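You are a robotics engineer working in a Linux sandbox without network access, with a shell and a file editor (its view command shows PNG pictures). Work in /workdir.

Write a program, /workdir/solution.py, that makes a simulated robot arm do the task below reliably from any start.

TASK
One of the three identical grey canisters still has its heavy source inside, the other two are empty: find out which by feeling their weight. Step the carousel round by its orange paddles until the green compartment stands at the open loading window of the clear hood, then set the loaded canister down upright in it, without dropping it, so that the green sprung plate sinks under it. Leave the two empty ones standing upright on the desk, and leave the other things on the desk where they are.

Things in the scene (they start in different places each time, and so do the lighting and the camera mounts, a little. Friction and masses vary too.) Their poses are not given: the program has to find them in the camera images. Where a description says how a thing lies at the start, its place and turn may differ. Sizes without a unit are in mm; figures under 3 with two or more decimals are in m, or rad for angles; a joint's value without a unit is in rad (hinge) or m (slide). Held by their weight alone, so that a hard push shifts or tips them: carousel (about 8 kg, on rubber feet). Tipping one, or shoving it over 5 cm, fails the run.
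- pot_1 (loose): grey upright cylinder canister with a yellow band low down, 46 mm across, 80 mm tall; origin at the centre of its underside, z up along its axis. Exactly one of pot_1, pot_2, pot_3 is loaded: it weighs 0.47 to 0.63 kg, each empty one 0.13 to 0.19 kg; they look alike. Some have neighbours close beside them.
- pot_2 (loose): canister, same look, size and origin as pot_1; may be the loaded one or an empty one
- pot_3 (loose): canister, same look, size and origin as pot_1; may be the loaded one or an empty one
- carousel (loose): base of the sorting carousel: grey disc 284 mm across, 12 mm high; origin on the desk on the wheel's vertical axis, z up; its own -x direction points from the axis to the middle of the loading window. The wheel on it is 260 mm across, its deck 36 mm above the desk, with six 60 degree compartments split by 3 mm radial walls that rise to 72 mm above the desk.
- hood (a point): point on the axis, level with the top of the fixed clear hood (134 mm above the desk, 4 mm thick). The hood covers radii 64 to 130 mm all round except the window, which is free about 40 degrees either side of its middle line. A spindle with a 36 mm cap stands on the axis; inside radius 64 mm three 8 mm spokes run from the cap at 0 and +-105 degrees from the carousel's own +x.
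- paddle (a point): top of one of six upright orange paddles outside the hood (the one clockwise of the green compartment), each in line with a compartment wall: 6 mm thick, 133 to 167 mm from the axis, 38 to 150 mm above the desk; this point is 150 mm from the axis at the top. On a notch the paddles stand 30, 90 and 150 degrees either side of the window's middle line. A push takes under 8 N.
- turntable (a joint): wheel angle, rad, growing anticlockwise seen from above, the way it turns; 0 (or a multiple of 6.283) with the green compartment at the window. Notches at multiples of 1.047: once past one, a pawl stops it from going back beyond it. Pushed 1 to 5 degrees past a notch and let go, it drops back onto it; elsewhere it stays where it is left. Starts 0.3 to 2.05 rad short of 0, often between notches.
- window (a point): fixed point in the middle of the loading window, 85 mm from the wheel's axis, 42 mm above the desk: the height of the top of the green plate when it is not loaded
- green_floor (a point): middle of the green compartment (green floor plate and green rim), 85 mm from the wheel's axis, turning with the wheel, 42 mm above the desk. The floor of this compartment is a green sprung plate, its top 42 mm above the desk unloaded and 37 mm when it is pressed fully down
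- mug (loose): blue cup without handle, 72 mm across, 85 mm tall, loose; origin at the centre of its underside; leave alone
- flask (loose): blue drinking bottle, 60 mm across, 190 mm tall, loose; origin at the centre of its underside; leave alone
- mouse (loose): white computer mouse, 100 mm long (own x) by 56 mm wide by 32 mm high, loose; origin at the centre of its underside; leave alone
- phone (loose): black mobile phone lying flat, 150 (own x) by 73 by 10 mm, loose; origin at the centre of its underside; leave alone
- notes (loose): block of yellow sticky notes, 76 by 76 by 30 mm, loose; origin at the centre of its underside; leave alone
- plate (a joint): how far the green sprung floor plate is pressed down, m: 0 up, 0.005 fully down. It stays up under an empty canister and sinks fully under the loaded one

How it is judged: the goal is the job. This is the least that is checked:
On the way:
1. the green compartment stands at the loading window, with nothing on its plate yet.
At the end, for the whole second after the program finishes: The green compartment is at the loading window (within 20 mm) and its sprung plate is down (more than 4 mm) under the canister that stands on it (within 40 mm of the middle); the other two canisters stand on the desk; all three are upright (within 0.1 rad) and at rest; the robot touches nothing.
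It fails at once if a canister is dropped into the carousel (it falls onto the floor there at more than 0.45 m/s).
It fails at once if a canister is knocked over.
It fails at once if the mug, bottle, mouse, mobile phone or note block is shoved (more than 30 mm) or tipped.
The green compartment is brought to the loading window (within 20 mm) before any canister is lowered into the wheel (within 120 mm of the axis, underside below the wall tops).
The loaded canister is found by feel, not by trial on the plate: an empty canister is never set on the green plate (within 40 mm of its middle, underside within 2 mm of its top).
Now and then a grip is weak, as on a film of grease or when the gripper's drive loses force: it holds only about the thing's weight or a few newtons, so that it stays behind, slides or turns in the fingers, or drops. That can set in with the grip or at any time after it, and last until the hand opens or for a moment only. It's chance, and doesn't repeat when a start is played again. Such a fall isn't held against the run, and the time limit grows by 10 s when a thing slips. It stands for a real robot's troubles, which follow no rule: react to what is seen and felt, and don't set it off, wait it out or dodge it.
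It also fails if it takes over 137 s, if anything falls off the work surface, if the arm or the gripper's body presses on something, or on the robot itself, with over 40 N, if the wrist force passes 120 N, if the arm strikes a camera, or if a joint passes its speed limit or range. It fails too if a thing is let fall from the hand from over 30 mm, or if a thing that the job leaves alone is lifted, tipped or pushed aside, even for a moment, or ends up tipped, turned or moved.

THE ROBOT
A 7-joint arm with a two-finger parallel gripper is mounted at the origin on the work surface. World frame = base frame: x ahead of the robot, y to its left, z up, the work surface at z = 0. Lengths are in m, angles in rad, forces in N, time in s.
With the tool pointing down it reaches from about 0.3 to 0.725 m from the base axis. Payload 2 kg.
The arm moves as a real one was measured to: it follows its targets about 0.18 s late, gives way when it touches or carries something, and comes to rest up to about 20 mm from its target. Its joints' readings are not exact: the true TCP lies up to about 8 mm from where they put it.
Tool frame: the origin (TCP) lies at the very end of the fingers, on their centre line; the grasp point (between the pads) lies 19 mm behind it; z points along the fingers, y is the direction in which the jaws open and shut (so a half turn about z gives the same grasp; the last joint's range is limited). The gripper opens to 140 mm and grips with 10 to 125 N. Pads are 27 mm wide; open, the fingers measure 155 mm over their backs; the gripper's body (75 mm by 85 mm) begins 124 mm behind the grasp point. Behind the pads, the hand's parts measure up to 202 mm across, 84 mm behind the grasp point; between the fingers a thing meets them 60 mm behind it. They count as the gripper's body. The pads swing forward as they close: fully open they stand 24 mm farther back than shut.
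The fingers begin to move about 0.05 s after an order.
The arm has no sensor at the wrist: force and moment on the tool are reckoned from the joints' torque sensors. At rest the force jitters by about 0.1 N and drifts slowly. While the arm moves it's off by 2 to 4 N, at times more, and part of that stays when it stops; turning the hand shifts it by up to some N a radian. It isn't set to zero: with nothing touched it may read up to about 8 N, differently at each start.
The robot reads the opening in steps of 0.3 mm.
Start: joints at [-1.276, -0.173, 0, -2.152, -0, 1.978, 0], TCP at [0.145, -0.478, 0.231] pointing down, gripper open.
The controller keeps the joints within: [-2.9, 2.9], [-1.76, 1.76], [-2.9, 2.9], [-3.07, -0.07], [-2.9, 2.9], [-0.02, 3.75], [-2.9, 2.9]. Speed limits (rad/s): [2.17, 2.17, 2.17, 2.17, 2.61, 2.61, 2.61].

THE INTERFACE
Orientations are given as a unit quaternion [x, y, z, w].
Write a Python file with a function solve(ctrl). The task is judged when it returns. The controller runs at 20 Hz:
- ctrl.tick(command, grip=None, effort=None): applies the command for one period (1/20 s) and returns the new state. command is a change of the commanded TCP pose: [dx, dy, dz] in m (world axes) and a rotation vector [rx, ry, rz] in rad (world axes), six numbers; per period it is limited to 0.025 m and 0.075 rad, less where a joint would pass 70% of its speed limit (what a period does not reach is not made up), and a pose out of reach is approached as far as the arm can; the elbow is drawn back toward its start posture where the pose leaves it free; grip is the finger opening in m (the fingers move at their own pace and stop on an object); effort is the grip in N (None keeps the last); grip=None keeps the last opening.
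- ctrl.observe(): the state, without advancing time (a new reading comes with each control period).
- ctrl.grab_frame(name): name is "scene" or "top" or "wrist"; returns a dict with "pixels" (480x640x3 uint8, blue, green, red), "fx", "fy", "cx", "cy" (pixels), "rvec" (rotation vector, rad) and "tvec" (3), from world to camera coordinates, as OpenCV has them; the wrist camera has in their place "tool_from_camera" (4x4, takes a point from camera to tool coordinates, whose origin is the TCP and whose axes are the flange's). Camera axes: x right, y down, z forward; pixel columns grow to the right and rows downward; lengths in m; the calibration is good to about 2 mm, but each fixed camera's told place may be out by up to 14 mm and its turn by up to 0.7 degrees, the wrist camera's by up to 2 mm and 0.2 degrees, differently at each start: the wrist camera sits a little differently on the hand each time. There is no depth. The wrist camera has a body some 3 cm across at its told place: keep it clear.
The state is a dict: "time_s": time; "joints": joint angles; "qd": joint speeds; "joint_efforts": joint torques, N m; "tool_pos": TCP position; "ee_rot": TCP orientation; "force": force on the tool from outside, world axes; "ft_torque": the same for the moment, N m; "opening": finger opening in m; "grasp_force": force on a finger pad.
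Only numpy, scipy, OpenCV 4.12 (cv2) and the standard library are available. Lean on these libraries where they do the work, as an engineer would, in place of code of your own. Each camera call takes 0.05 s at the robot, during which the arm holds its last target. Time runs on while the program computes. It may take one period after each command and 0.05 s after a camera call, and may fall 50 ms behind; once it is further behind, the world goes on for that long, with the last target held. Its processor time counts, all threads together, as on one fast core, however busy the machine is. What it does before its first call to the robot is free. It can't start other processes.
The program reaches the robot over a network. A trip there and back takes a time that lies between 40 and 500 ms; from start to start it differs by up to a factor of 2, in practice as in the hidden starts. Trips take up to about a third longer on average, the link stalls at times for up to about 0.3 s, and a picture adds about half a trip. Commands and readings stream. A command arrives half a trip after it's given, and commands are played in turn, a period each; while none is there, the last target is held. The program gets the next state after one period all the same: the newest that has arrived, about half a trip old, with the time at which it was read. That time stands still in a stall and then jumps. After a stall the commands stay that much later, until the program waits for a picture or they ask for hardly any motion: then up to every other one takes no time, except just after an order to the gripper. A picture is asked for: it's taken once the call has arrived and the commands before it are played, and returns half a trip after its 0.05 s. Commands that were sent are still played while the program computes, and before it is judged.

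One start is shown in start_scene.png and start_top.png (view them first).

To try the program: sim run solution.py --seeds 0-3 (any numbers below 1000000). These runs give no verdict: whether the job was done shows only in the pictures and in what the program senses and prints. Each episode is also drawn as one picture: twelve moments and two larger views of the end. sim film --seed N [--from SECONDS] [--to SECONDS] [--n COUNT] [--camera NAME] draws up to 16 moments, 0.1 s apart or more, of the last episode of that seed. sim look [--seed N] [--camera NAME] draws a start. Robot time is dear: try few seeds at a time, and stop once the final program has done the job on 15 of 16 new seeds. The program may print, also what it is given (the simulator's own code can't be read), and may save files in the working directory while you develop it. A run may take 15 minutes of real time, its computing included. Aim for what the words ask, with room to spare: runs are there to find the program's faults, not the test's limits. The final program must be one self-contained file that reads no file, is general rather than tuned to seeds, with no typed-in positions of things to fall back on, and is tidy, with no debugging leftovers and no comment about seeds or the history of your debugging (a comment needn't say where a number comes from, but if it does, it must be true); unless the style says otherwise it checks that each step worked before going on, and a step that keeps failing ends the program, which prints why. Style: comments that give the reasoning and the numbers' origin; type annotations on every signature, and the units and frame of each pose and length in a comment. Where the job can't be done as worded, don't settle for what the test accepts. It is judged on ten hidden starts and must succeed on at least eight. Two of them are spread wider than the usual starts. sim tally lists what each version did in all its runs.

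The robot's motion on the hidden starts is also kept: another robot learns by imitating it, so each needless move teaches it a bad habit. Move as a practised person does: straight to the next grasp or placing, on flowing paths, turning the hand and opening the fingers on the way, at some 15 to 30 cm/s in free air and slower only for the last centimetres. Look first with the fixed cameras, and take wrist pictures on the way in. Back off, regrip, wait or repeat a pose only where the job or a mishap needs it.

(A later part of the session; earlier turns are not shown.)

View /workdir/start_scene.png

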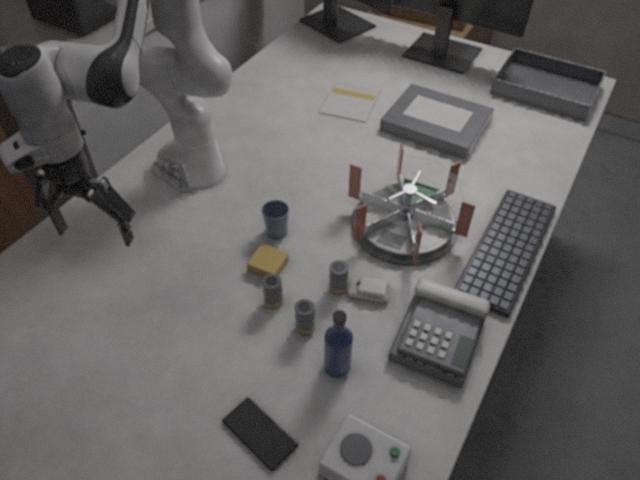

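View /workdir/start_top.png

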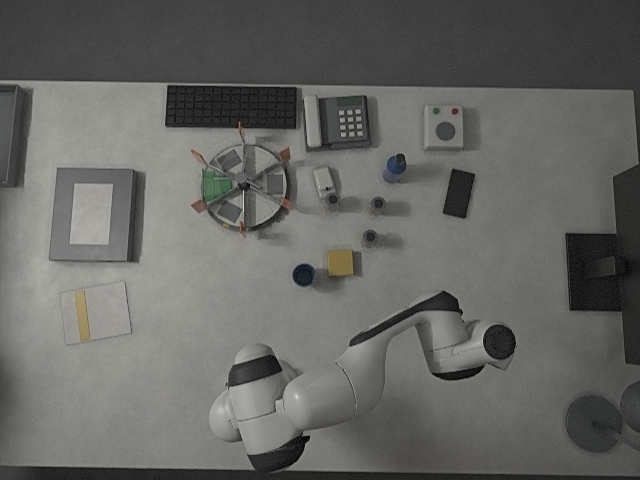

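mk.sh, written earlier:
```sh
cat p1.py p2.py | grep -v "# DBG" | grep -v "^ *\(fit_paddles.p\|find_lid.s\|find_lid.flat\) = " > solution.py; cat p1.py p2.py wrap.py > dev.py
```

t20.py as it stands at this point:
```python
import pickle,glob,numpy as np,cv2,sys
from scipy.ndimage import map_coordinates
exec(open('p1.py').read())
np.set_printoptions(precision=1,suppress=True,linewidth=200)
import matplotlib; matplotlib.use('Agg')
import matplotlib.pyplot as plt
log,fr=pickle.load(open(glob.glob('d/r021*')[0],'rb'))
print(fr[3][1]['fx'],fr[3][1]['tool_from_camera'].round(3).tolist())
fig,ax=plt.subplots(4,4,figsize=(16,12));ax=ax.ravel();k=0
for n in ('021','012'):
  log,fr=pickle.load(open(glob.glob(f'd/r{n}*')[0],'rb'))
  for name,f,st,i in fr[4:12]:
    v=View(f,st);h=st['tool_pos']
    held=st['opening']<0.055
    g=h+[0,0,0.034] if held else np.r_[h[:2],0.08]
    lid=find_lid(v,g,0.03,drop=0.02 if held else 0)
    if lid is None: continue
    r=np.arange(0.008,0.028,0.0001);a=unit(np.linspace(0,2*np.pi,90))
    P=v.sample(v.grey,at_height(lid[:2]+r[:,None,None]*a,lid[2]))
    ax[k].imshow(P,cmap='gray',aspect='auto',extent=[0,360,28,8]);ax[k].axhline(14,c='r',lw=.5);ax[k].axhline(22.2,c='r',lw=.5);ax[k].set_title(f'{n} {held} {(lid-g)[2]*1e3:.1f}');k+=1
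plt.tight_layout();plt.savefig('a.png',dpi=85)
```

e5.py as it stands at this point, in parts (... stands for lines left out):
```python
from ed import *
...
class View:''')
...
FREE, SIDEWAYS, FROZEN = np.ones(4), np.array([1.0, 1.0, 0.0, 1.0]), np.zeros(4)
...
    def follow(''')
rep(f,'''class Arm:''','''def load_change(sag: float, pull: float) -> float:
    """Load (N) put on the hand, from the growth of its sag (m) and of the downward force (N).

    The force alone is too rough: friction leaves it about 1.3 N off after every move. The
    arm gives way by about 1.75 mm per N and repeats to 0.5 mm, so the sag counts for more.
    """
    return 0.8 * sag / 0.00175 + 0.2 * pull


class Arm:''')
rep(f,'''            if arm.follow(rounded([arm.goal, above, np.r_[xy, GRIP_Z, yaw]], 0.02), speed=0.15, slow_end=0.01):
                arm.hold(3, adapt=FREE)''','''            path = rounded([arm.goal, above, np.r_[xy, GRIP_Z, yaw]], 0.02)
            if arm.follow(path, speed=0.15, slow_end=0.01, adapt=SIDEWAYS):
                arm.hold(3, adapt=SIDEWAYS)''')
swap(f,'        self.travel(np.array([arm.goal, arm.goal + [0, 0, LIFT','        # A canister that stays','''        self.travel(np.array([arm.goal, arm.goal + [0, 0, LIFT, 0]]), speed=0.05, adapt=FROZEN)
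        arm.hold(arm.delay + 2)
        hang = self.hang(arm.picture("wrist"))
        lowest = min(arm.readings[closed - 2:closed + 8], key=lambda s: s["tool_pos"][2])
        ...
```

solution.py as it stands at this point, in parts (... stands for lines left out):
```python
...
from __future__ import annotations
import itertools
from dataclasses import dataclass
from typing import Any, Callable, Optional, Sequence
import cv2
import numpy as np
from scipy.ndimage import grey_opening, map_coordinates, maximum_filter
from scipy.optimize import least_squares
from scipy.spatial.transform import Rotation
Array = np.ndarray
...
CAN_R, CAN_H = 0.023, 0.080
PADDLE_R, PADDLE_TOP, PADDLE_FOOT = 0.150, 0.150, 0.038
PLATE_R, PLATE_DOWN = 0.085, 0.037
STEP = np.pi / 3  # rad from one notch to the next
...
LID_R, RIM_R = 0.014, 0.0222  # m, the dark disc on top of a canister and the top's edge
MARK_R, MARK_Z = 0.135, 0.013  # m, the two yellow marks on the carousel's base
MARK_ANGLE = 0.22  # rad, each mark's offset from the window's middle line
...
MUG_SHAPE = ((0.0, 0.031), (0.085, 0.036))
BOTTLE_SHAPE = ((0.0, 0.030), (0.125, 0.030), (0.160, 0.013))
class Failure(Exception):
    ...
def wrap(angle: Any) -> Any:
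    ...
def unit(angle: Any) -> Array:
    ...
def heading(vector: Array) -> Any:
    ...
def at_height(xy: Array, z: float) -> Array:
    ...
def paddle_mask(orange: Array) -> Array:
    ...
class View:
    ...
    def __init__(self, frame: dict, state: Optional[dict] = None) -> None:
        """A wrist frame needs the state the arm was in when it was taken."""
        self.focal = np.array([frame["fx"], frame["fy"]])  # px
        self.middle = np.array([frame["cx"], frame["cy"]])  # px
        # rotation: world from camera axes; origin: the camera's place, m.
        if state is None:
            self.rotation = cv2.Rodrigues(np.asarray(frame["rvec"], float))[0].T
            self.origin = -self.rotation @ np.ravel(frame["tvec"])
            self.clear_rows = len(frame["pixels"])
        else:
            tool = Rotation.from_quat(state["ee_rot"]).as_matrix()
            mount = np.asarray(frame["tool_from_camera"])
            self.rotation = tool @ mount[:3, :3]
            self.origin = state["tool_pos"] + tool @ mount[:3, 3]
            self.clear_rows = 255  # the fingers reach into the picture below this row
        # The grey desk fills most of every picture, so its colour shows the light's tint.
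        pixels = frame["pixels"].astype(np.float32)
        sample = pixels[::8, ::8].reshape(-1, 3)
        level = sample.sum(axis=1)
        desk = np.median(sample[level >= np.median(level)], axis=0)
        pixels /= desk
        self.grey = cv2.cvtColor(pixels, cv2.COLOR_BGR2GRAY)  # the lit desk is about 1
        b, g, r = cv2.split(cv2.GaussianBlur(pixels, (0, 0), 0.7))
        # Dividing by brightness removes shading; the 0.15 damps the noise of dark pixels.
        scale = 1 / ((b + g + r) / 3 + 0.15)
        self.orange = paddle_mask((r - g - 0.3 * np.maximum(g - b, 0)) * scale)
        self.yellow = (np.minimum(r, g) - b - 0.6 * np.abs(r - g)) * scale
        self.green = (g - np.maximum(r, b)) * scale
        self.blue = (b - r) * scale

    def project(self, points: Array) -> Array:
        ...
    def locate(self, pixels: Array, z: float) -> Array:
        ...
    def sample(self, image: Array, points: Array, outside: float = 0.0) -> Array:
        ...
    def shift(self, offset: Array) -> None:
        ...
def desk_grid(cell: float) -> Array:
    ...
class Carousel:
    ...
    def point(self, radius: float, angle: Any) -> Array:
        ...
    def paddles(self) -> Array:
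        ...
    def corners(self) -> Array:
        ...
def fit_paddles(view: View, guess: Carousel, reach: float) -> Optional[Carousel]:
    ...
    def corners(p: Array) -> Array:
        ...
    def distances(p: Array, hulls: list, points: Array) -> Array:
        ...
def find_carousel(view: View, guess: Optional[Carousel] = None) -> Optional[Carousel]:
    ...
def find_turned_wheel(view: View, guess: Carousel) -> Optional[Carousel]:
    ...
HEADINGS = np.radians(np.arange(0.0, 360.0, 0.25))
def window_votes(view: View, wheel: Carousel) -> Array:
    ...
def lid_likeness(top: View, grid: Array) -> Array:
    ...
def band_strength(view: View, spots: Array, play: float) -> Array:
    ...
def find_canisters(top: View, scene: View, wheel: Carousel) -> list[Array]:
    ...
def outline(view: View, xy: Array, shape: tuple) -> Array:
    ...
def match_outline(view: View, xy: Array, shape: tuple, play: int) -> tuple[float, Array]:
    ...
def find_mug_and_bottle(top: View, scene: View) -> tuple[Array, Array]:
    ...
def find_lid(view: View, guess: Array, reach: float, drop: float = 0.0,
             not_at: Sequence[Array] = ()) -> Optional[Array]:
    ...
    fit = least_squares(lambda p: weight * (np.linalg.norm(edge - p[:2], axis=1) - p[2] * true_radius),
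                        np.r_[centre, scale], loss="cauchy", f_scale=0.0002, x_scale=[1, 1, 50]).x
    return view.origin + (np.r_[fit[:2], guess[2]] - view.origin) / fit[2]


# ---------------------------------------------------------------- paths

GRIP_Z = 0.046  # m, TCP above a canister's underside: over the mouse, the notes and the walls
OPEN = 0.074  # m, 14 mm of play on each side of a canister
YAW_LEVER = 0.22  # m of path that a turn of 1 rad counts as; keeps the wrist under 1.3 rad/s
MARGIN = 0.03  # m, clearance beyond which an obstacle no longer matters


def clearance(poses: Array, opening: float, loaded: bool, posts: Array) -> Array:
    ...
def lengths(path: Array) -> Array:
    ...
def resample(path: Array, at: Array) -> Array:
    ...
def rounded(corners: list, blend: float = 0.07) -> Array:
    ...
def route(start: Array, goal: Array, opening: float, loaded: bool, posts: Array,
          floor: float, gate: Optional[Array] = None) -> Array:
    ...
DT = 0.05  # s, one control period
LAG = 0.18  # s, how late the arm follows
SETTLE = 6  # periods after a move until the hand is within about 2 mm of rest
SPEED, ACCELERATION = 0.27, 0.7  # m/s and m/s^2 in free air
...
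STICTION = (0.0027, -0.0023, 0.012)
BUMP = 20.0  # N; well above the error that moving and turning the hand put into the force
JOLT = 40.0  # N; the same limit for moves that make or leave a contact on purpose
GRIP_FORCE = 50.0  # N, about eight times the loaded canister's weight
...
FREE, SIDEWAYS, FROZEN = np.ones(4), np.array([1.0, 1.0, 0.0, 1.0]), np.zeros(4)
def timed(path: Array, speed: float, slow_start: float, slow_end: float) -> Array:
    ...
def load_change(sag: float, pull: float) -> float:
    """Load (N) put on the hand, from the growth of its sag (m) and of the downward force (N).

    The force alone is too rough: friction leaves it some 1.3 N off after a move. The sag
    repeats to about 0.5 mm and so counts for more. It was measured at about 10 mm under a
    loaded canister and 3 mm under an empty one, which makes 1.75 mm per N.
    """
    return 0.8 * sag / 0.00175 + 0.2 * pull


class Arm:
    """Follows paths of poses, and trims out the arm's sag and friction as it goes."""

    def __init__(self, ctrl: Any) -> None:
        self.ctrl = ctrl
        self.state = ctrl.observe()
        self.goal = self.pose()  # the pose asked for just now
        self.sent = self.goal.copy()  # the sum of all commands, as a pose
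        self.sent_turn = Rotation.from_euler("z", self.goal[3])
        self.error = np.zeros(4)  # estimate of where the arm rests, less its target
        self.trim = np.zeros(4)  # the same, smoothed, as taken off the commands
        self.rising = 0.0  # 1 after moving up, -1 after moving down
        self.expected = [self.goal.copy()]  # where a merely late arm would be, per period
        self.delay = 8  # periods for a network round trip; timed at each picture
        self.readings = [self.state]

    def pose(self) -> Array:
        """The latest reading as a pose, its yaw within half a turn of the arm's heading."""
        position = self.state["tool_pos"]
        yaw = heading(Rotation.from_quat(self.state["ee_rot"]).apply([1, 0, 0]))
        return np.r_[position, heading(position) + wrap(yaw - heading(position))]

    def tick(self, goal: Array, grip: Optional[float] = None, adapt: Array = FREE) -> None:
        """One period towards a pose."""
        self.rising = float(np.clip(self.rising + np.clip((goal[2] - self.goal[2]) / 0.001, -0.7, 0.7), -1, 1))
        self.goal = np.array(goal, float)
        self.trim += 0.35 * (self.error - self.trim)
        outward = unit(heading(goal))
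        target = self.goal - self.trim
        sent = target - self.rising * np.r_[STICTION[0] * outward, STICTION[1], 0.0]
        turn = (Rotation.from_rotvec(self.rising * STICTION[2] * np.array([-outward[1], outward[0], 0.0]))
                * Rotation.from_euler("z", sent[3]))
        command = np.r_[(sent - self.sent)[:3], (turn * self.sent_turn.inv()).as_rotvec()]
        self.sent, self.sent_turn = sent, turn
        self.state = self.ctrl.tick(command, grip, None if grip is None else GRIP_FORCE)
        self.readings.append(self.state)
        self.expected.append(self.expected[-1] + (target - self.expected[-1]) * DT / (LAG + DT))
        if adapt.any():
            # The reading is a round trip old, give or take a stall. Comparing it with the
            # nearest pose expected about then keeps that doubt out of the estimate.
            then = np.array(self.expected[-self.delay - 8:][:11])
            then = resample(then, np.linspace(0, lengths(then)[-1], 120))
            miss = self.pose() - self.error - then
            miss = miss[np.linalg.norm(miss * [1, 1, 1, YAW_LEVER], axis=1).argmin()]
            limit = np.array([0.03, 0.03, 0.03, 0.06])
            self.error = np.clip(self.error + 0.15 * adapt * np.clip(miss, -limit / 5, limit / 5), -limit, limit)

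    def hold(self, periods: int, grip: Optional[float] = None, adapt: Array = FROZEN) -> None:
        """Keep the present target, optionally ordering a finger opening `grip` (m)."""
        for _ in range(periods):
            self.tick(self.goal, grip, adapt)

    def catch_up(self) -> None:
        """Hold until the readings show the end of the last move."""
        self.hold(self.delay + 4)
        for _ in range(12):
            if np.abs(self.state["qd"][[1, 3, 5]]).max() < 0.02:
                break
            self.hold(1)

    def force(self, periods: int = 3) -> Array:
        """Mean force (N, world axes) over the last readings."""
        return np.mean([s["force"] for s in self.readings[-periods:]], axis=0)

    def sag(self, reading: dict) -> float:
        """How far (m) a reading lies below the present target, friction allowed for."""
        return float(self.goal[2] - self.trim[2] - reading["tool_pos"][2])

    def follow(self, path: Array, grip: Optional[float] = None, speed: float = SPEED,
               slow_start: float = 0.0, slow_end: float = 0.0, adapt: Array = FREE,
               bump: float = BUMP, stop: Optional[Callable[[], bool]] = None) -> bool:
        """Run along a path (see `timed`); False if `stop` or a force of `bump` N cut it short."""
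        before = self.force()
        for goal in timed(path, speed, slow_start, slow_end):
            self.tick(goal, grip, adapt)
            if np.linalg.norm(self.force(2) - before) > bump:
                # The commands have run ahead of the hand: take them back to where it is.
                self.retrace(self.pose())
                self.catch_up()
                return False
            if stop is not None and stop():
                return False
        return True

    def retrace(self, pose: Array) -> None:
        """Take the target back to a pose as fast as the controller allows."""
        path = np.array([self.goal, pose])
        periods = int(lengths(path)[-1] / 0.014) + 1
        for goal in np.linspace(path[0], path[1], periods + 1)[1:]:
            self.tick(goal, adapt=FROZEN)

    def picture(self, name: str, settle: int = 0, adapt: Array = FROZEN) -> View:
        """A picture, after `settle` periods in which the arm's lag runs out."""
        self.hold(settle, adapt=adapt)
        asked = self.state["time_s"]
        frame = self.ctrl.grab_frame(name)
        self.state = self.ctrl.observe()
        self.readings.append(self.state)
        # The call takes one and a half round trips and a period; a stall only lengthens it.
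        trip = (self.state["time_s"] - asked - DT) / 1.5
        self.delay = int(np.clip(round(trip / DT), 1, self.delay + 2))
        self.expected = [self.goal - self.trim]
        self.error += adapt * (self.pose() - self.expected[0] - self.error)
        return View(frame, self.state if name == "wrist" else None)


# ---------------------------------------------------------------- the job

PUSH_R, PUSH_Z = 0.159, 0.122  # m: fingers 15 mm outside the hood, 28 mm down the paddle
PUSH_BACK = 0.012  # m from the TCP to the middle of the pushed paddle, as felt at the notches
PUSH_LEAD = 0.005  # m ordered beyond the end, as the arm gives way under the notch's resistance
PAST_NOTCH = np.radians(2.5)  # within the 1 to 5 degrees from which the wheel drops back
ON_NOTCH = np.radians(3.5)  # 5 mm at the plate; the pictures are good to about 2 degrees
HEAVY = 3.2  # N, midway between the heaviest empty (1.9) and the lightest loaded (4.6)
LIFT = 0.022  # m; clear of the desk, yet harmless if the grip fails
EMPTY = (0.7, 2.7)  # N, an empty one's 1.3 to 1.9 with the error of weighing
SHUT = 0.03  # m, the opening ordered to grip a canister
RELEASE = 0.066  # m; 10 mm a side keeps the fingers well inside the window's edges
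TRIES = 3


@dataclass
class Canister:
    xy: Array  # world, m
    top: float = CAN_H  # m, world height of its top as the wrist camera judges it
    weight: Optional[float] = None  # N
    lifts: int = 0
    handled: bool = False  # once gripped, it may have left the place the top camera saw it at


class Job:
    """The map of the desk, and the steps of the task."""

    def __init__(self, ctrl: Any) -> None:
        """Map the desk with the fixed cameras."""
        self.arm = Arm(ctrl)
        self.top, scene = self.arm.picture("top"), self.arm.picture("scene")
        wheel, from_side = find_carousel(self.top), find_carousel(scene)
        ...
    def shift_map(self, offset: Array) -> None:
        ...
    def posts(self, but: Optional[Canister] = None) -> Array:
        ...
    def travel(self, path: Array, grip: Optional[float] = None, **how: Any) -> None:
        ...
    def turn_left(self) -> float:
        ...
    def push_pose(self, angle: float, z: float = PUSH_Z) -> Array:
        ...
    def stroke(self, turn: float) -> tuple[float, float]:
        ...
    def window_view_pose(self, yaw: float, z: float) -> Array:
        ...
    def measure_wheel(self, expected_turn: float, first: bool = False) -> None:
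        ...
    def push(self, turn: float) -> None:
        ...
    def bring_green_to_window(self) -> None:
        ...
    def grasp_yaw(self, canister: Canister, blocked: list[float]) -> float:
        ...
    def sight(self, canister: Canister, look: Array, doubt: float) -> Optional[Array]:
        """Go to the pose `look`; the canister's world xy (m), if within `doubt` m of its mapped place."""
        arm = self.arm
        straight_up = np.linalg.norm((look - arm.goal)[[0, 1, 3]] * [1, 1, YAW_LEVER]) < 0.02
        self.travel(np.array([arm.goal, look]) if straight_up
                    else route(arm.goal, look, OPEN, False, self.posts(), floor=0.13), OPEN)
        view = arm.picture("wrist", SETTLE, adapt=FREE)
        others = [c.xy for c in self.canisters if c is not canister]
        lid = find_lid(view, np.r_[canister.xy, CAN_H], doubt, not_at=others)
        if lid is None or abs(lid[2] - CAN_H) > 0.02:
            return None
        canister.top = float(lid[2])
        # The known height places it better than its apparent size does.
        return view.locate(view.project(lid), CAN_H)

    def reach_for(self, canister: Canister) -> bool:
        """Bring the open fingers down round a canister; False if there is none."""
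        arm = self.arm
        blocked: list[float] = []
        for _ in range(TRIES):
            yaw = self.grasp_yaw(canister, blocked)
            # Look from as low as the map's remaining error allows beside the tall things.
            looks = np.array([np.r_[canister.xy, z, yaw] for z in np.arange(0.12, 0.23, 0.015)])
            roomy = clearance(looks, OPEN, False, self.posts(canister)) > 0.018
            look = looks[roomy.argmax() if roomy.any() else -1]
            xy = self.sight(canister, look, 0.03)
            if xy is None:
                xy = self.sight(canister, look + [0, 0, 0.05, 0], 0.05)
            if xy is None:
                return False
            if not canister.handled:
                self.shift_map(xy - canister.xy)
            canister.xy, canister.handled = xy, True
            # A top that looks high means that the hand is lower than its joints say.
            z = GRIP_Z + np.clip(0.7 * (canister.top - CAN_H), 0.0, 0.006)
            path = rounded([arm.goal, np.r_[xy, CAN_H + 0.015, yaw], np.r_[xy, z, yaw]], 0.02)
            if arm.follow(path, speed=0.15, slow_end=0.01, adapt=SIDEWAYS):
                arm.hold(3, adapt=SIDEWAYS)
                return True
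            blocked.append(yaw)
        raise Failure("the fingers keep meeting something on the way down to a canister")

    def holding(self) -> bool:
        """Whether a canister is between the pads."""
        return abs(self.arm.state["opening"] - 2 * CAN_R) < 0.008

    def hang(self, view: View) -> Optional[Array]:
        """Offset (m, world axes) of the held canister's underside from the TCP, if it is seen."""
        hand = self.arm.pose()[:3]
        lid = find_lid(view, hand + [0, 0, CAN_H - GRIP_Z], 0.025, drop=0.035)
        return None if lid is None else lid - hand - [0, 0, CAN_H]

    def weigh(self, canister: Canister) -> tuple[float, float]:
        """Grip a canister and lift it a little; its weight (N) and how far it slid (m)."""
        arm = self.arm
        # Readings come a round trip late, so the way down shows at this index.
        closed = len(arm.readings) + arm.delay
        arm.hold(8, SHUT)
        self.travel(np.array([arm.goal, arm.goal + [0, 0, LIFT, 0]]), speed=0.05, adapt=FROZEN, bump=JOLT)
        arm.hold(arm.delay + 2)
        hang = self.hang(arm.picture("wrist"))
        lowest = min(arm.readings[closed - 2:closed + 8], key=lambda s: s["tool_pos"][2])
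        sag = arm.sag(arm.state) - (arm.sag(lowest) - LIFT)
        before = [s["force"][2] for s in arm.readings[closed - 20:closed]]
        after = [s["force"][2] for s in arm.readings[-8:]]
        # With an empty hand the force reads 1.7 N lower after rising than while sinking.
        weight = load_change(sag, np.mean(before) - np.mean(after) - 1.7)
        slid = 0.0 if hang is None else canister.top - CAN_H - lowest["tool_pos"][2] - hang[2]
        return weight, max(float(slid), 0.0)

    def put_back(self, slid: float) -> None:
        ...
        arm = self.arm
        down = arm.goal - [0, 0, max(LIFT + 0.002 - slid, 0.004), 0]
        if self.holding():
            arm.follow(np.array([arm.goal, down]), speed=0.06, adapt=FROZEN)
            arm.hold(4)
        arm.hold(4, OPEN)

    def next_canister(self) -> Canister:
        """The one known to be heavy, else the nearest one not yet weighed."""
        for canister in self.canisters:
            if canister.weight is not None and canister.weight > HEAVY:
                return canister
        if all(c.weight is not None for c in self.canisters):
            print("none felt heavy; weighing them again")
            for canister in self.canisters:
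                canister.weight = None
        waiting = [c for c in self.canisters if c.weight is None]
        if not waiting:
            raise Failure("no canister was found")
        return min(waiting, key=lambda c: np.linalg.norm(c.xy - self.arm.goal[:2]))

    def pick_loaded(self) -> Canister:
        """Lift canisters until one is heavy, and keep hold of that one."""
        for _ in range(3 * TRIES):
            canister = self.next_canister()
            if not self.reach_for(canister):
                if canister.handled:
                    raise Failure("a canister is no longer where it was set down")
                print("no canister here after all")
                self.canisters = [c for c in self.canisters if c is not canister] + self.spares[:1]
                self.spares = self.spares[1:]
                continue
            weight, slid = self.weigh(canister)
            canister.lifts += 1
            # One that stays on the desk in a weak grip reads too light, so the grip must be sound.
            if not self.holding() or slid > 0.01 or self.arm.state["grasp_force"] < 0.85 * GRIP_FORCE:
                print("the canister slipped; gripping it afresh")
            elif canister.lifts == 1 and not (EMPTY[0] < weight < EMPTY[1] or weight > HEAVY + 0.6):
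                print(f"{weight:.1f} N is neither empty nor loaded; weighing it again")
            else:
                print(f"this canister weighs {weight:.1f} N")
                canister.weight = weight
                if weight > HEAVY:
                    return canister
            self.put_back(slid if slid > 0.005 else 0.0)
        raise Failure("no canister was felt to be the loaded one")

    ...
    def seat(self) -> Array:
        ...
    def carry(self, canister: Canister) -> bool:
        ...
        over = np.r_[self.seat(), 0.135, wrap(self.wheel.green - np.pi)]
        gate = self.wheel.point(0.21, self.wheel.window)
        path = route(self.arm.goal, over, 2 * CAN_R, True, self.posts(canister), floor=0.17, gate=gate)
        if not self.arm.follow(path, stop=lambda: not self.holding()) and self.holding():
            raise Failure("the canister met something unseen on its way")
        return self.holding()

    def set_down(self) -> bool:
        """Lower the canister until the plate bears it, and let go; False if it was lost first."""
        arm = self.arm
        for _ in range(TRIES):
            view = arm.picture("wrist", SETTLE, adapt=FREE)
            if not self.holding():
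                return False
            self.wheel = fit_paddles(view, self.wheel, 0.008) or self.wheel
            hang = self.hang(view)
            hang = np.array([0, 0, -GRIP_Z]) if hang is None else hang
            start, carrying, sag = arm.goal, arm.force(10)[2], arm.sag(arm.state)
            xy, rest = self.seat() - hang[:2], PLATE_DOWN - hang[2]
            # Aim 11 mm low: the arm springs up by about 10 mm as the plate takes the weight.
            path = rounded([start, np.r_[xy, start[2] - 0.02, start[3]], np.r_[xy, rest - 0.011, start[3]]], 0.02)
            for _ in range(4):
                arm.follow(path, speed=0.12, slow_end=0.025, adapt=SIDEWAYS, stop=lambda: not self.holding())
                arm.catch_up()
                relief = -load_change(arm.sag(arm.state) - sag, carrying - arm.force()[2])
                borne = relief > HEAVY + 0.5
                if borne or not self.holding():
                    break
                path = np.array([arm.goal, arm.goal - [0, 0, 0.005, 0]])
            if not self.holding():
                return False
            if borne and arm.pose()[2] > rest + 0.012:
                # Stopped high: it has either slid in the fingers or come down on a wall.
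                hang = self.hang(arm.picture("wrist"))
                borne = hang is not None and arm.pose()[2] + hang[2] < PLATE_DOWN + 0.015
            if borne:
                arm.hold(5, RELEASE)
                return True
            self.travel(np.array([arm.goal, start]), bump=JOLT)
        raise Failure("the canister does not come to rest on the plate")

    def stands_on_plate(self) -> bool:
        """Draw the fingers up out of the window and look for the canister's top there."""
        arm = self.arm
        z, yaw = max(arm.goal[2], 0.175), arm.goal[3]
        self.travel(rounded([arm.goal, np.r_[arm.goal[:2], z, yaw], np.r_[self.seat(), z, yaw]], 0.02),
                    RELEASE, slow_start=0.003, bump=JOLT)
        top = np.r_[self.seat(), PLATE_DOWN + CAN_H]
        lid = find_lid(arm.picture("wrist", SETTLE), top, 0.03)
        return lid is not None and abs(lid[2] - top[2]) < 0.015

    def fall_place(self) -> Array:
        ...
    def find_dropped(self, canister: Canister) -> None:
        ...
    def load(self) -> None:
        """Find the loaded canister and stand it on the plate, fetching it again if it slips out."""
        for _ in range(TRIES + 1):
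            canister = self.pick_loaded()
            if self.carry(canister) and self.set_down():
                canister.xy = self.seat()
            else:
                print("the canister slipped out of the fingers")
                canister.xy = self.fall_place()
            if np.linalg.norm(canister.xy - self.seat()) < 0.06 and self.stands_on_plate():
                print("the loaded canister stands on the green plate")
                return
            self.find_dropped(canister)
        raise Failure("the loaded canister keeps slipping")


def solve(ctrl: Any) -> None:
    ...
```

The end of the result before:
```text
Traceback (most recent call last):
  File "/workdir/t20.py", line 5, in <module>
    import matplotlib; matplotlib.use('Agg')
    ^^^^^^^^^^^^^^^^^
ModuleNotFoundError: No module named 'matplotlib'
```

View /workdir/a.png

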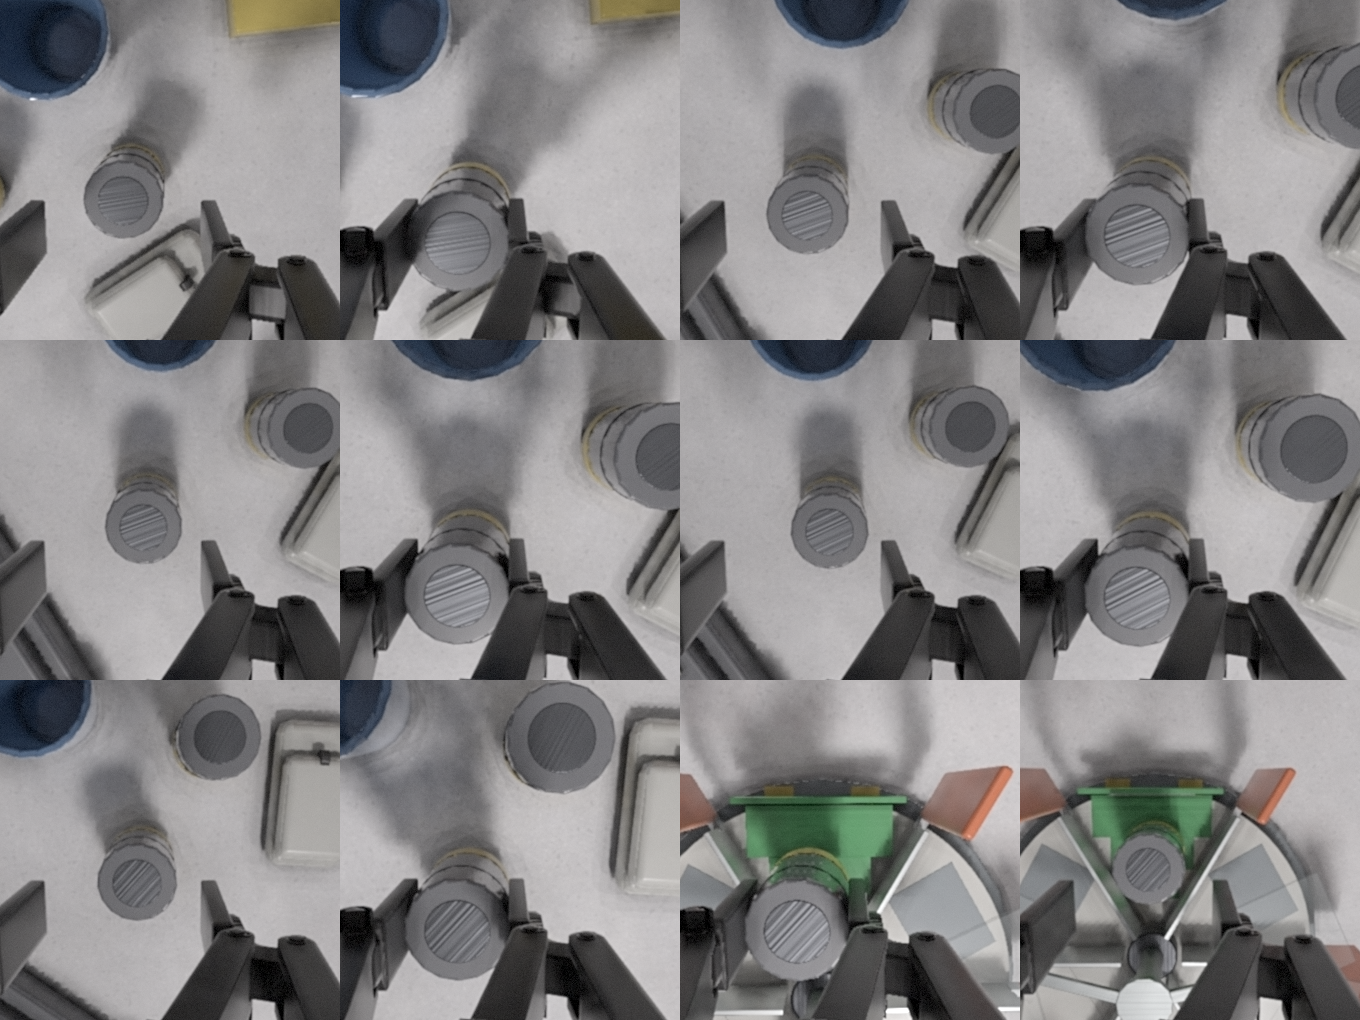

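```bash
cd /workdir && cat > t20.py <<'E'
import pickle,glob,numpy as np,cv2,sys
exec(open('p1.py').read())
np.set_printoptions(precision=1,suppress=True,linewidth=200)
ims=[]
for n in ('021','012'):
  log,fr=pickle.load(open(glob.glob(f'd/r{n}*')[0],'rb'))
  print(fr[3][1]['fx'],fr[3][1]['tool_from_camera'].round(3).tolist())
  for name,f,st,i in fr[4:12]:
    v=View(f,st);h=st['tool_pos']
    held=st['opening']<0.055
    g=h+[0,0,0.034] if held else np.r_[h[:2],0.08]
    lid=find_lid(v,g,0.03,drop=0.02 if held else 0)
    if lid is None: continue
    r=np.arange(0.008,0.028,0.00007);a=unit(np.linspace(0,2*np.pi,320))
    P=v.sample(v.grey,at_height(lid[:2]+r[:,None,None]*a,lid[2]))
    im=cv2.cvtColor(np.clip(P*230,0,255).astype(np.uint8),cv2.COLOR_GRAY2BGR)
    for R in (0.014,0.0222): im[int((R-0.008)/0.00007),::6]=(0,0,255)
    cv2.putText(im,f'{n} {held} {(lid-g)[2]*1e3:.1f}',(5,20),0,.6,(0,255,255),2); ims.append(im)
while len(ims)%4: ims.append(ims[0]*0)
cv2.imwrite('a.png',np.vstack([np.hstack(ims[i:i+4]) for i in range(0,len(ims),4)]))
E
python3 t20.py
```

View /workdir/a.png

```text
471.6298130230744 [[0.0, 0.98, 0.201, -0.067], [-1.0, 0.0, -0.0, -0.025], [-0.0, -0.201, 0.98, -0.223], [0.0, 0.0, 0.0, 1.0]]
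471.6298130230744 [[0.0, 0.98, 0.201, -0.067], [-1.0, 0.0, -0.0, -0.025], [-0.0, -0.201, 0.98, -0.223], [0.0, 0.0, 0.0, 1.0]]
```

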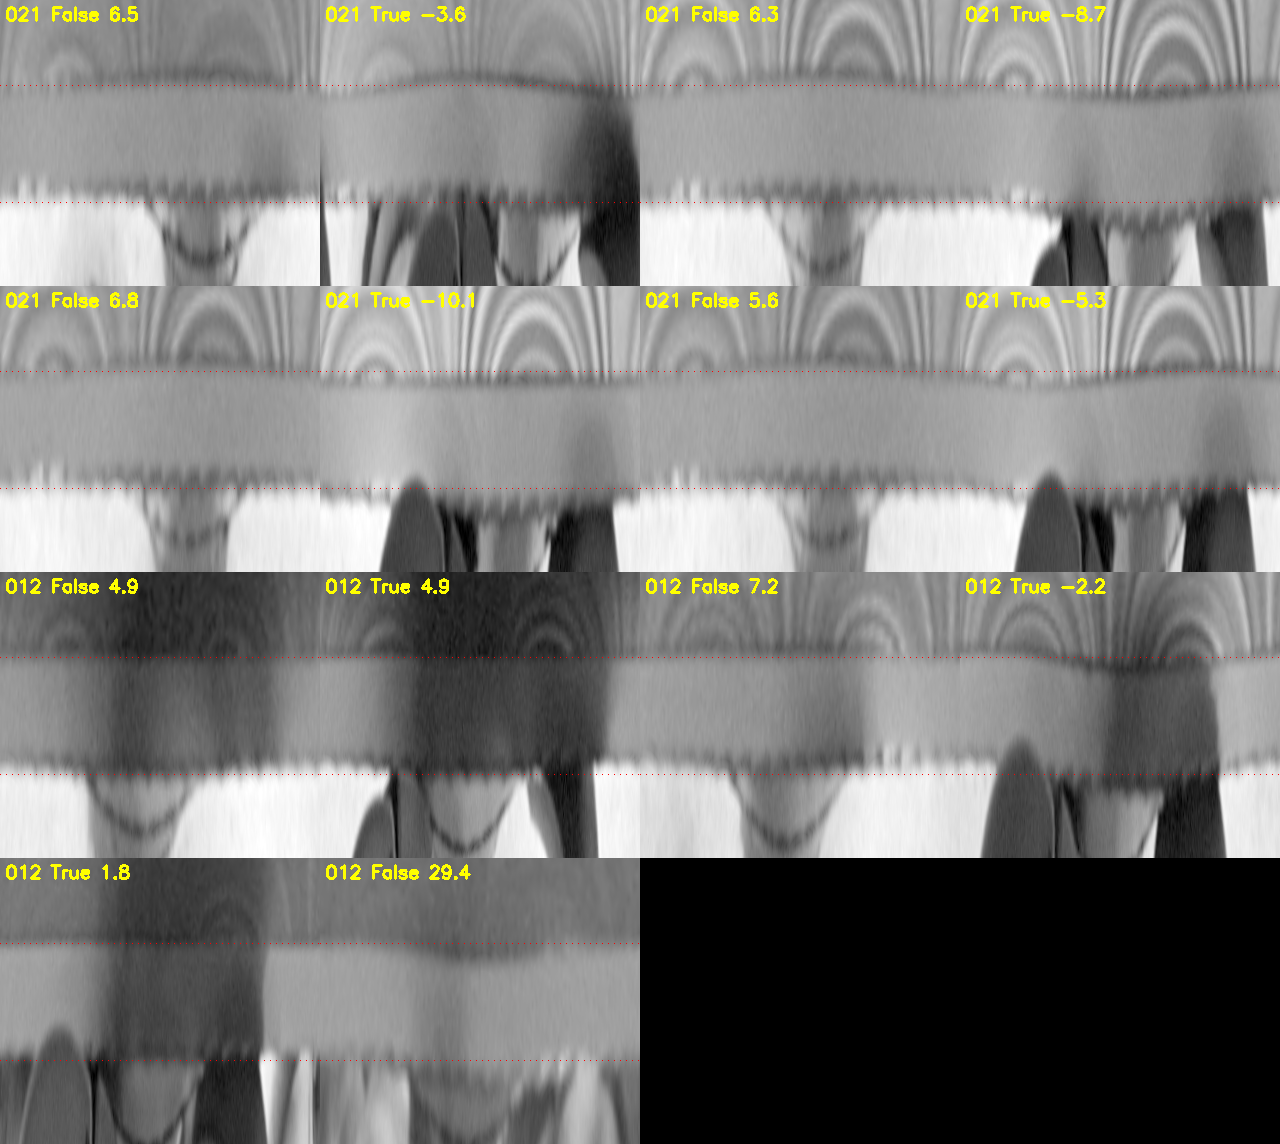

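```bash
cd /workdir && cat > t21.py <<'E'
import pickle,glob,numpy as np,cv2,sys
exec(open('p1.py').read())
np.set_printoptions(precision=1,suppress=True,linewidth=200)
for p in sorted(glob.glob('d/r0*'))[6:]:
  log,fr=pickle.load(open(p,'rb'))
  out=[];prev=None;tops=[]
  for name,f,st,i in fr[3:]:
    if name!='wrist' or abs(st['opening']-0.046)>0.008: continue
    v=View(f,st);h=st['tool_pos']
    lid=find_lid(v,h+[0,0,0.034],0.025,drop=0.035)
    if lid is None: out.append('none');continue
    ray=Rotation.from_quat(st['ee_rot']).inv().apply(lid-v.origin)
    if h[2]>0.1 and prev is not None:
      out.append('parallax %.1f size %.1f'%(189*(np.linalg.norm(prev[:2])/prev[2]/(np.linalg.norm(ray[:2])/ray[2])-1),(ray[2]-prev[2])*1e3))
    else: prev=ray
  print(p[2:6],out)
  # closing timing
  for i in range(1,len(log)):
    if log[i]['grip']==0.03 and log[i-1]['grip']!=0.03:
      d=log[i]['delay']; w=log[i+d-2:i+d+11]
      print('   d',d,'open',np.array([s['opening'] for s in w])*1e3,'\n       z',np.array([s['tool_pos'][2]-w[0]['tool_pos'][2] for s in w])*1e3,'F',np.array([s['grasp_force'] for s in w]).round());break
E
python3 t21.py
```

```text
r008 ['parallax -0.1 size 0.2']
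   d 5 open [74.  74.  74.  62.1 49.6 44.  44.  44.  44.  44.  44.  44.  44. ] 
       z [ 0.  -0.1 -0.1 -0.1 -0.1  0.7  0.3  0.3  0.3  0.3  0.4  0.3  0.3] F [ 0.  0.  0.  0.  0. 50. 52. 51. 51. 51. 51. 51. 51.]
r009 ['parallax -0.3 size 3.1']
   d 7 open [74.  74.  74.  69.8 57.9 45.4 43.6 43.6 43.6 43.6 43.6 43.6 43.6] 
       z [ 0.  -0.2 -0.2 -0.3 -0.3 -0.3  1.   1.   0.4  0.1  0.1  0.1  0.1] F [ 0.  0.  0.  0.  0.  5. 50. 50. 50. 50. 50. 50. 50.]
r010 ['parallax -0.4 size 1.3']
   d 7 open [74.  74.  69.8 57.9 45.7 44.  44.  44.  44.  44.  44.  44.  44. ] 
       z [ 0.  -0.1 -0.  -0.   0.1  1.3  1.2  0.9  0.6  0.6  0.6  0.6  0.6] F [ 0.  0.  0.  0. 10. 50. 50. 50. 50. 50. 50. 50. 50.]
r011 ['parallax 0.2 size 3.9']
   d 5 open [74.  74.  74.  69.8 57.9 45.4 43.6 43.6 43.6 43.6 43.6 43.6 43.6] 
       z [ 0.  -0.2 -0.3 -0.3 -0.3 -0.4  0.5  0.3 -0.  -0.   0.  -0.   0. ] F [ 0.  0.  0.  0.  0.  1. 50. 50. 50. 50. 50. 50. 50.]
r012 ['parallax 1.7 size -3.9']
   d 7 open [74.  74.  74.  69.8 57.9 45.4 44.  44.  44.  44.  44.  44.  44. ] 
       z [ 0.  -0.3 -0.3 -0.3 -0.3 -0.4  0.8  0.7  0.1  0.1  0.   0.   0.1] F [ 0.  0.  0.  0.  0.  7. 50. 50. 50. 50. 50. 50. 50.]
r013 ['parallax 0.0 size 1.0']
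   d 5 open [74.  74.  72.9 62.1 49.6 44.  44.  44.  44.  44.  44.  44.  44. ] 
       z [ 0.  -0.1 -0.1 -0.1 -0.1  0.8  1.1  0.7  0.3  0.3  0.3  0.3  0.3] F [ 0.  0.  0.  0.  1. 50. 50. 50. 50. 50. 50. 50. 50.]
r014 ['parallax 0.6 size 4.0']
   d 5 open [74.  74.  72.9 62.1 49.6 43.6 43.6 43.6 43.6 43.6 43.6 43.6 43.6] 
       z [ 0.  -0.1 -0.1 -0.1 -0.1  0.8  1.2  0.7  0.3  0.3  0.3  0.3  0.3] F [ 0.  0.  0.  0.  1. 50. 50. 50. 50. 50. 50. 50. 50.]
r015 ['parallax 0.0 size 0.7']
   d 5 open [74.  74.  69.8 57.9 47.5 44.  44.  44.  44.  44.  44.  44.  44. ] 
       z [ 0.  -0.1 -0.1 -0.2 -0.2  1.1  1.   0.6  0.3  0.3  0.3  0.3  0.3] F [ 0.  0.  0.  0.  1. 50. 50. 50. 50. 50. 50. 50. 50.]
r016 ['parallax -0.0 size -0.4']
   d 5 open [74.  74.  74.  68.1 55.8 44.  43.6 43.6 43.6 43.6 43.6 43.6 43.6] 
       z [ 0.  -0.2 -0.2 -0.2 -0.3 -0.2  0.6  0.1  0.1  0.1  0.1  0.1  0.1] F [ 0.  0.  0.  0.  0. 40. 50. 51. 51. 51. 51. 51. 51.]
r017 ['parallax -0.9 size 0.0']
   d 7 open [74.  74.  69.8 57.9 45.4 44.  44.  44.  44.  44.  44.  44.  44. ] 
       z [ 0.  -0.1 -0.1 -0.1 -0.1  0.9  0.8  0.5  0.4  0.4  0.4  0.4  0.4] F [ 0.  0.  0.  0.  6. 50. 50. 50. 50. 50. 50. 50. 50.]
r018 ['parallax 44.3 size 29.8']
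   d 5 open [74.  74.  72.9 62.1 49.6 44.  44.  44.  44.  44.  44.  44.  44. ] 
       z [ 0.  -0.2 -0.2 -0.2 -0.2  0.7  0.3  0.3  0.3  0.3  0.3  0.3  0.3] F [ 0.  0.  0.  0.  0. 50. 52. 51. 51. 51. 51. 51. 51.]
r019 []
   d 6 open [74.  74.  68.1 57.9 45.4 43.6 43.6 43.6 43.6 43.6 43.6 43.6 43.6] 
       z [ 0.  -0.   0.   0.  -0.1  0.9  0.4  0.4  0.3  0.3  0.3  0.3  0.4] F [ 0.  0.  0.  0.  4. 51. 51. 51. 51. 51. 51. 51. 51.]
r020 ['parallax -0.0 size 0.8']
   d 5 open [74.  74.  72.9 62.1 49.6 44.  44.  44.  44.  44.  44.  44.  44. ] 
       z [ 0.  -0.2 -0.2 -0.2 -0.2  0.7  0.3  0.3  0.3  0.3  0.3  0.3  0.3] F [ 0.  0.  0.  0.  0. 50. 52. 51. 51. 51. 51. 51. 51.]
r021 ['parallax -0.2 size -1.1']
   d 7 open [74.  74.  74.  66.  51.7 43.3 43.3 43.3 43.3 43.3 43.3 43.3 43.3] 
       z [ 0.  -0.2 -0.2 -0.3 -0.4  0.   1.   0.7 -0.  -0.  -0.  -0.  -0. ] F [ 0.  0.  0.  0.  1. 51. 50. 50. 51. 51. 51. 51. 51.]
```

```bash
cd /workdir && cat ed.py && python3 - <<'E'
from ed import *
P='p2.py'
s=open(P).read()
i=s.index('    def hang(self'); j=s.index('    def next_canister')
s=s[:i]+'''    def weigh(self) -> tuple[float, Grip, bool]:
        """Grip the canister and lift it a little; its weight (N), the grip, and whether that held."""
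        arm = self.arm
        # Readings come a round trip late, so the way down ends at this index.
        closed = len(arm.readings) + arm.delay
        arm.hold(7, SHUT)
        before = [s["force"][2] for s in arm.readings[closed - 20:closed]]
        grip = Grip(arm.picture("wrist"))
        unloaded = arm.sag(arm.state) + 0.0004  # the closing fingers raise the hand by 0.4 mm
        self.travel(np.array([arm.goal, arm.goal + [0, 0, LIFT, 0]]), speed=0.05, adapt=FROZEN, bump=JOLT)
        arm.hold(arm.delay + 2)
        view = arm.picture("wrist")
        # With an empty hand the force reads 1.7 N lower after rising than while sinking.
        weight = load_change(arm.sag(arm.state) - unloaded, np.mean(before) - arm.force(8)[2] - 1.7)
        sound = self.holding() and arm.state["grasp_force"] > 0.85 * GRIP_FORCE
        _l = grip.find(view); print("  lift sag %.1f pull %.1f" % ((arm.sag(arm.state) - unloaded) * 1e3, np.mean(before) - arm.force(8)[2] - 1.7), None if _l is None or grip.lid is None else (view.project(_l) - grip.view.project(grip.lid), view.hand[2] - _l[2] - grip.view.hand[2] + grip.lid[2]), grip.view.hand[2], arm.state["grasp_force"])  # DBG
        return weight, grip, sound and not grip.has_slid(view, grip.find(view))

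    def put_back(self) -> None:
        """Set the lifted canister down where it stood and let go.

        One that has slid touches down early; the arm is soft enough to give way to that.
        """
        arm = self.arm
        if self.holding():
            arm.follow(np.array([arm.goal, arm.goal - [0, 0, LIFT + 0.002, 0]]), speed=0.06, adapt=FROZEN)
            arm.hold(4)
        arm.hold(4, OPEN)

'''+s[j:]
open(P,'w').write(s)
rep(P,'''    top: float = CAN_H  # m, world height of its top as the wrist camera judges it
''','')
rep(P,'''        canister.top = float(lid[2])
''','')
rep(P,'''            # A top that looks high means that the hand is lower than its joints say.
            z = GRIP_Z + np.clip(0.7 * (canister.top - CAN_H), 0.0, 0.006)
''','')
rep(P,"np.r_[xy, z, yaw]], 0.02)\n            if arm.follow(path, speed=0.15","np.r_[xy, GRIP_Z, yaw]], 0.02)\n            if arm.follow(path, speed=0.15")
rep(P,"GRIP_Z = 0.046","GRIP_Z = 0.048")
rep(P,'''class Job:
''','''class Grip:
    """How a canister sits in the fingers, from a wrist picture taken before it is lifted."""

    def __init__(self, view: View) -> None:
        self.view, self.lid = view, self.find(view)

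    @staticmethod
    def find(view: View) -> Optional[Array]:
        """World centre (m) of the held canister's top in a wrist picture, if it is seen."""
        return find_lid(view, view.hand + [0, 0, CAN_H - GRIP_Z], 0.025, drop=0.035)

    def has_slid(self, view: View, lid: Optional[Array]) -> bool:
        """Whether the top, found at the world point `lid` (m), has moved in the fingers.

        In a firm grip it keeps its place in the picture to 2 px, and sliding moves it by
        0.85 px per mm. Its size tells the height too, but in glare only to about 8 mm.
        """
        if lid is None or self.lid is None:
            return False
        shift = np.linalg.norm(view.project(lid) - self.view.project(self.lid))
        return bool(shift > 5 or (self.lid - self.view.hand)[2] - (lid - view.hand)[2] > 0.012)

    def hang(self, view: View) -> Array:
        """Offset (m, world axes) of the canister's underside from the TCP in a later picture."""
        lid = self.find(view)
        if self.has_slid(view, lid):
            return lid - view.hand - [0, 0, CAN_H]
        # It hangs as far below the TCP as the desk was when it was gripped.
        z = -self.view.hand[2]
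        xy = view.hand[:2] if lid is None else view.locate(view.project(lid), view.hand[2] + z + CAN_H)
        return np.r_[xy - view.hand[:2], z]


class Job:
''')
rep(P,'''    def pick_loaded(self) -> Canister:''','''    def pick_loaded(self) -> tuple[Canister, Grip]:''')
rep(P,"weight, slid = self.weigh(canister)","weight, grip, held = self.weigh()")
rep(P,'''            if not self.holding() or slid > 0.01 or self.arm.state["grasp_force"] < 0.85 * GRIP_FORCE:''','''            if not held:''')
rep(P,'''                    return canister
            self.put_back(slid if slid > 0.005 else 0.0)''','''                    return canister, grip
            self.put_back()''')
rep(P,"def set_down(self) -> bool","def set_down(self, grip: Grip) -> bool")
rep(P,'''            hang = self.hang(view)
            hang = np.array([0, 0, -GRIP_Z]) if hang is None else hang
''','''            hang = grip.hang(view)
''')
rep(P,'''                hang = self.hang(arm.picture("wrist"))
                borne = hang is not None and arm.pose()[2] + hang[2] < PLATE_DOWN + 0.015
''','''                view = arm.picture("wrist")
                borne = view.hand[2] + grip.hang(view)[2] < PLATE_DOWN + 0.0175  # halfway up a wall
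''')
rep(P,"abs(lid[2] - top[2]) < 0.015","abs(lid[2] - top[2]) < 0.02  # on a wall it would be 35 mm higher")
rep(P,'''            canister = self.pick_loaded()
            if self.carry(canister) and self.set_down():''','''            canister, grip = self.pick_loaded()
            if self.carry(canister) and self.set_down(grip):''')
rep('p1.py','''            self.origin = state["tool_pos"] + tool @ mount[:3, 3]
''','''            self.hand = np.asarray(state["tool_pos"])  # the TCP's place, m
            self.origin = self.hand + tool @ mount[:3, 3]
''')
E
sh mk.sh; python3 -m pyflakes solution.py 2>/dev/null; grep -n "\.top\b" p2.py; sim run dev.py --seeds 105,102
```

```text
import re
def swap(path,start,end,new):
    s=open(path).read();a=s.index(start);b=s.index(end,a) if end else len(s);open(path,'w').write(s[:a]+new+s[b:])
def rep(path,a,b):
    s=open(path).read();assert s.count(a)==1,(s.count(a),a);open(path,'w').write(s.replace(a,b))
312:        self.top, scene = self.arm.picture("top"), self.arm.picture("scene")
313:        wheel, from_side = find_carousel(self.top), find_carousel(scene)
319:        self.votes = 0.5 * window_votes(self.top, wheel)  # half weight: the marks are 5 px long
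323:        self.mug, self.bottle = find_mug_and_bottle(self.top, scene)
324:        found = [Canister(xy) for xy in find_canisters(self.top, scene, wheel)
331:        self.top.shift(offset)
464:        grey = self.top.sample(self.top.grey, at_height(feet, 0.04), 1.0)
seed 105: ran (18.77 s, 0.61 s of it while the program computed)
  peaks (forces smoothed over 0.04 s; joint_speed as a share of its limit): {'wrist_N': 12.84, 'joint_speed': 0.42}
  printed:
      cands [([0.63, -0.19], 1.37), ([0.55, -0.4], 1.35), ([0.52, -0.16], 1.27), ([0.7, -0.27], 0.86), ([0.59, -0.48], 0.77)] [4.129036962985992, 4.432881712913513]
      votes 1.3896374937194522 0.6217896453531104 0.9432717678100264
    turn left to the window: 75.9 degrees
      short 0.8344437721108287
      votes 2.7546111698848086 1.3113468108596353 0.8784029038112523
    turn left to the window: -1.7 degrees
      spot [ 0.5091 -0.1884] [ 0.5074 -0.1876  0.0894] 0.7126962 69.68834630159479 [0.028]
    Traceback (most recent call last):
      File "/workdir/dev.py", line 1135, in solve
        try: _solve(r)
             ~~~~~~^^^
      File "/workdir/dev.py", line 1115, in solve
        job.load()
        ~~~~~~~~^^
      File "/workdir/dev.py", line 1097, in load
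        canister = self.pick_loaded()
      File "/workdir/dev.py", line 994, in pick_loaded
        weight, grip, held = self.weigh()
                             ~~~~~~~~~~^^
      File "/workdir/dev.py", line 947, in weigh
        grip = Grip(arm.picture("wrist"))
      File "/workdir/dev.py", line 702, in __init__
        self.view, self.lid = view, self.find(view)
                                    ~~~~~~~~~^^^^^^
      File "/workdir/dev.py", line 707, in find
        return find_lid(view, view.hand + [0, 0, CAN_H - GRIP_Z], 0.025, drop=0.035)
                              ^^^^^^^^^
    AttributeError: 'View' object has no attribute 'hand'
    
    d/r023_14594_88298.pkl
seed 102: ran (16.1 s, 0.6 s of it while the program computed)
  peaks (forces smoothed over 0.04 s; joint_speed as a share of its limit): {'wrist_N': 7.07, 'joint_speed': 0.31}
  printed:
      cands [([0.61, -0.33], 1.49), ([0.58, -0.21], 1.45), ([0.44, -0.05], 1.39), ([0.55, -0.17], 0.82), ([0.45, 0.46], 0.8)] [4.183564364910126, 4.439998686313629]
      votes 1.9633621602477356 0.7120299923212434 0.8938307030129125
    turn left to the window: 47.9 degrees
      short 1.2455317618727522
      votes 3.357998657886329 1.4120837048698949 0.8919449901768173
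    turn left to the window: -0.5 degrees
      spot [ 0.4271 -0.074 ] [ 0.424  -0.0725  0.0784] 0.9305209 15.17092348296647 [0.0498]
    Traceback (most recent call last):
      File "/workdir/dev.py", line 1135, in solve
        try: _solve(r)
             ~~~~~~^^^
      File "/workdir/dev.py", line 1115, in solve
        job.load()
        ~~~~~~~~^^
      File "/workdir/dev.py", line 1097, in load
        canister = self.pick_loaded()
      File "/workdir/dev.py", line 994, in pick_loaded
        weight, grip, held = self.weigh()
                             ~~~~~~~~~~^^
      File "/workdir/dev.py", line 947, in weigh
        grip = Grip(arm.picture("wrist"))
      File "/workdir/dev.py", line 702, in __init__
        self.view, self.lid = view, self.find(view)
                                    ~~~~~~~~~^^^^^^
      File "/workdir/dev.py", line 707, in find
        return find_lid(view, view.hand + [0, 0, CAN_H - GRIP_Z], 0.025, drop=0.035)
                              ^^^^^^^^^
    AttributeError: 'View' object has no attribute 'hand'
    
    d/r022_14596_110871.pkl
seed 102 drawn, picture: /workdir/pics/film_32_102.png
seed 105 drawn, picture: /workdir/pics/film_32_105.png
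2 run
Traceback (most recent call last):
  File "<stdin>", line 88, in <module>
  File "/workdir/ed.py", line 5, in rep
    s=open(path).read();assert s.count(a)==1,(s.count(a),a);open(path,'w').write(s.replace(a,b))
                               ^^^^^^^^^^^^^
AssertionError: (0, '            hang = self.hang(view)\n            hang = np.array([0, 0, -GRIP_Z]) if hang is None else hang\n')
```

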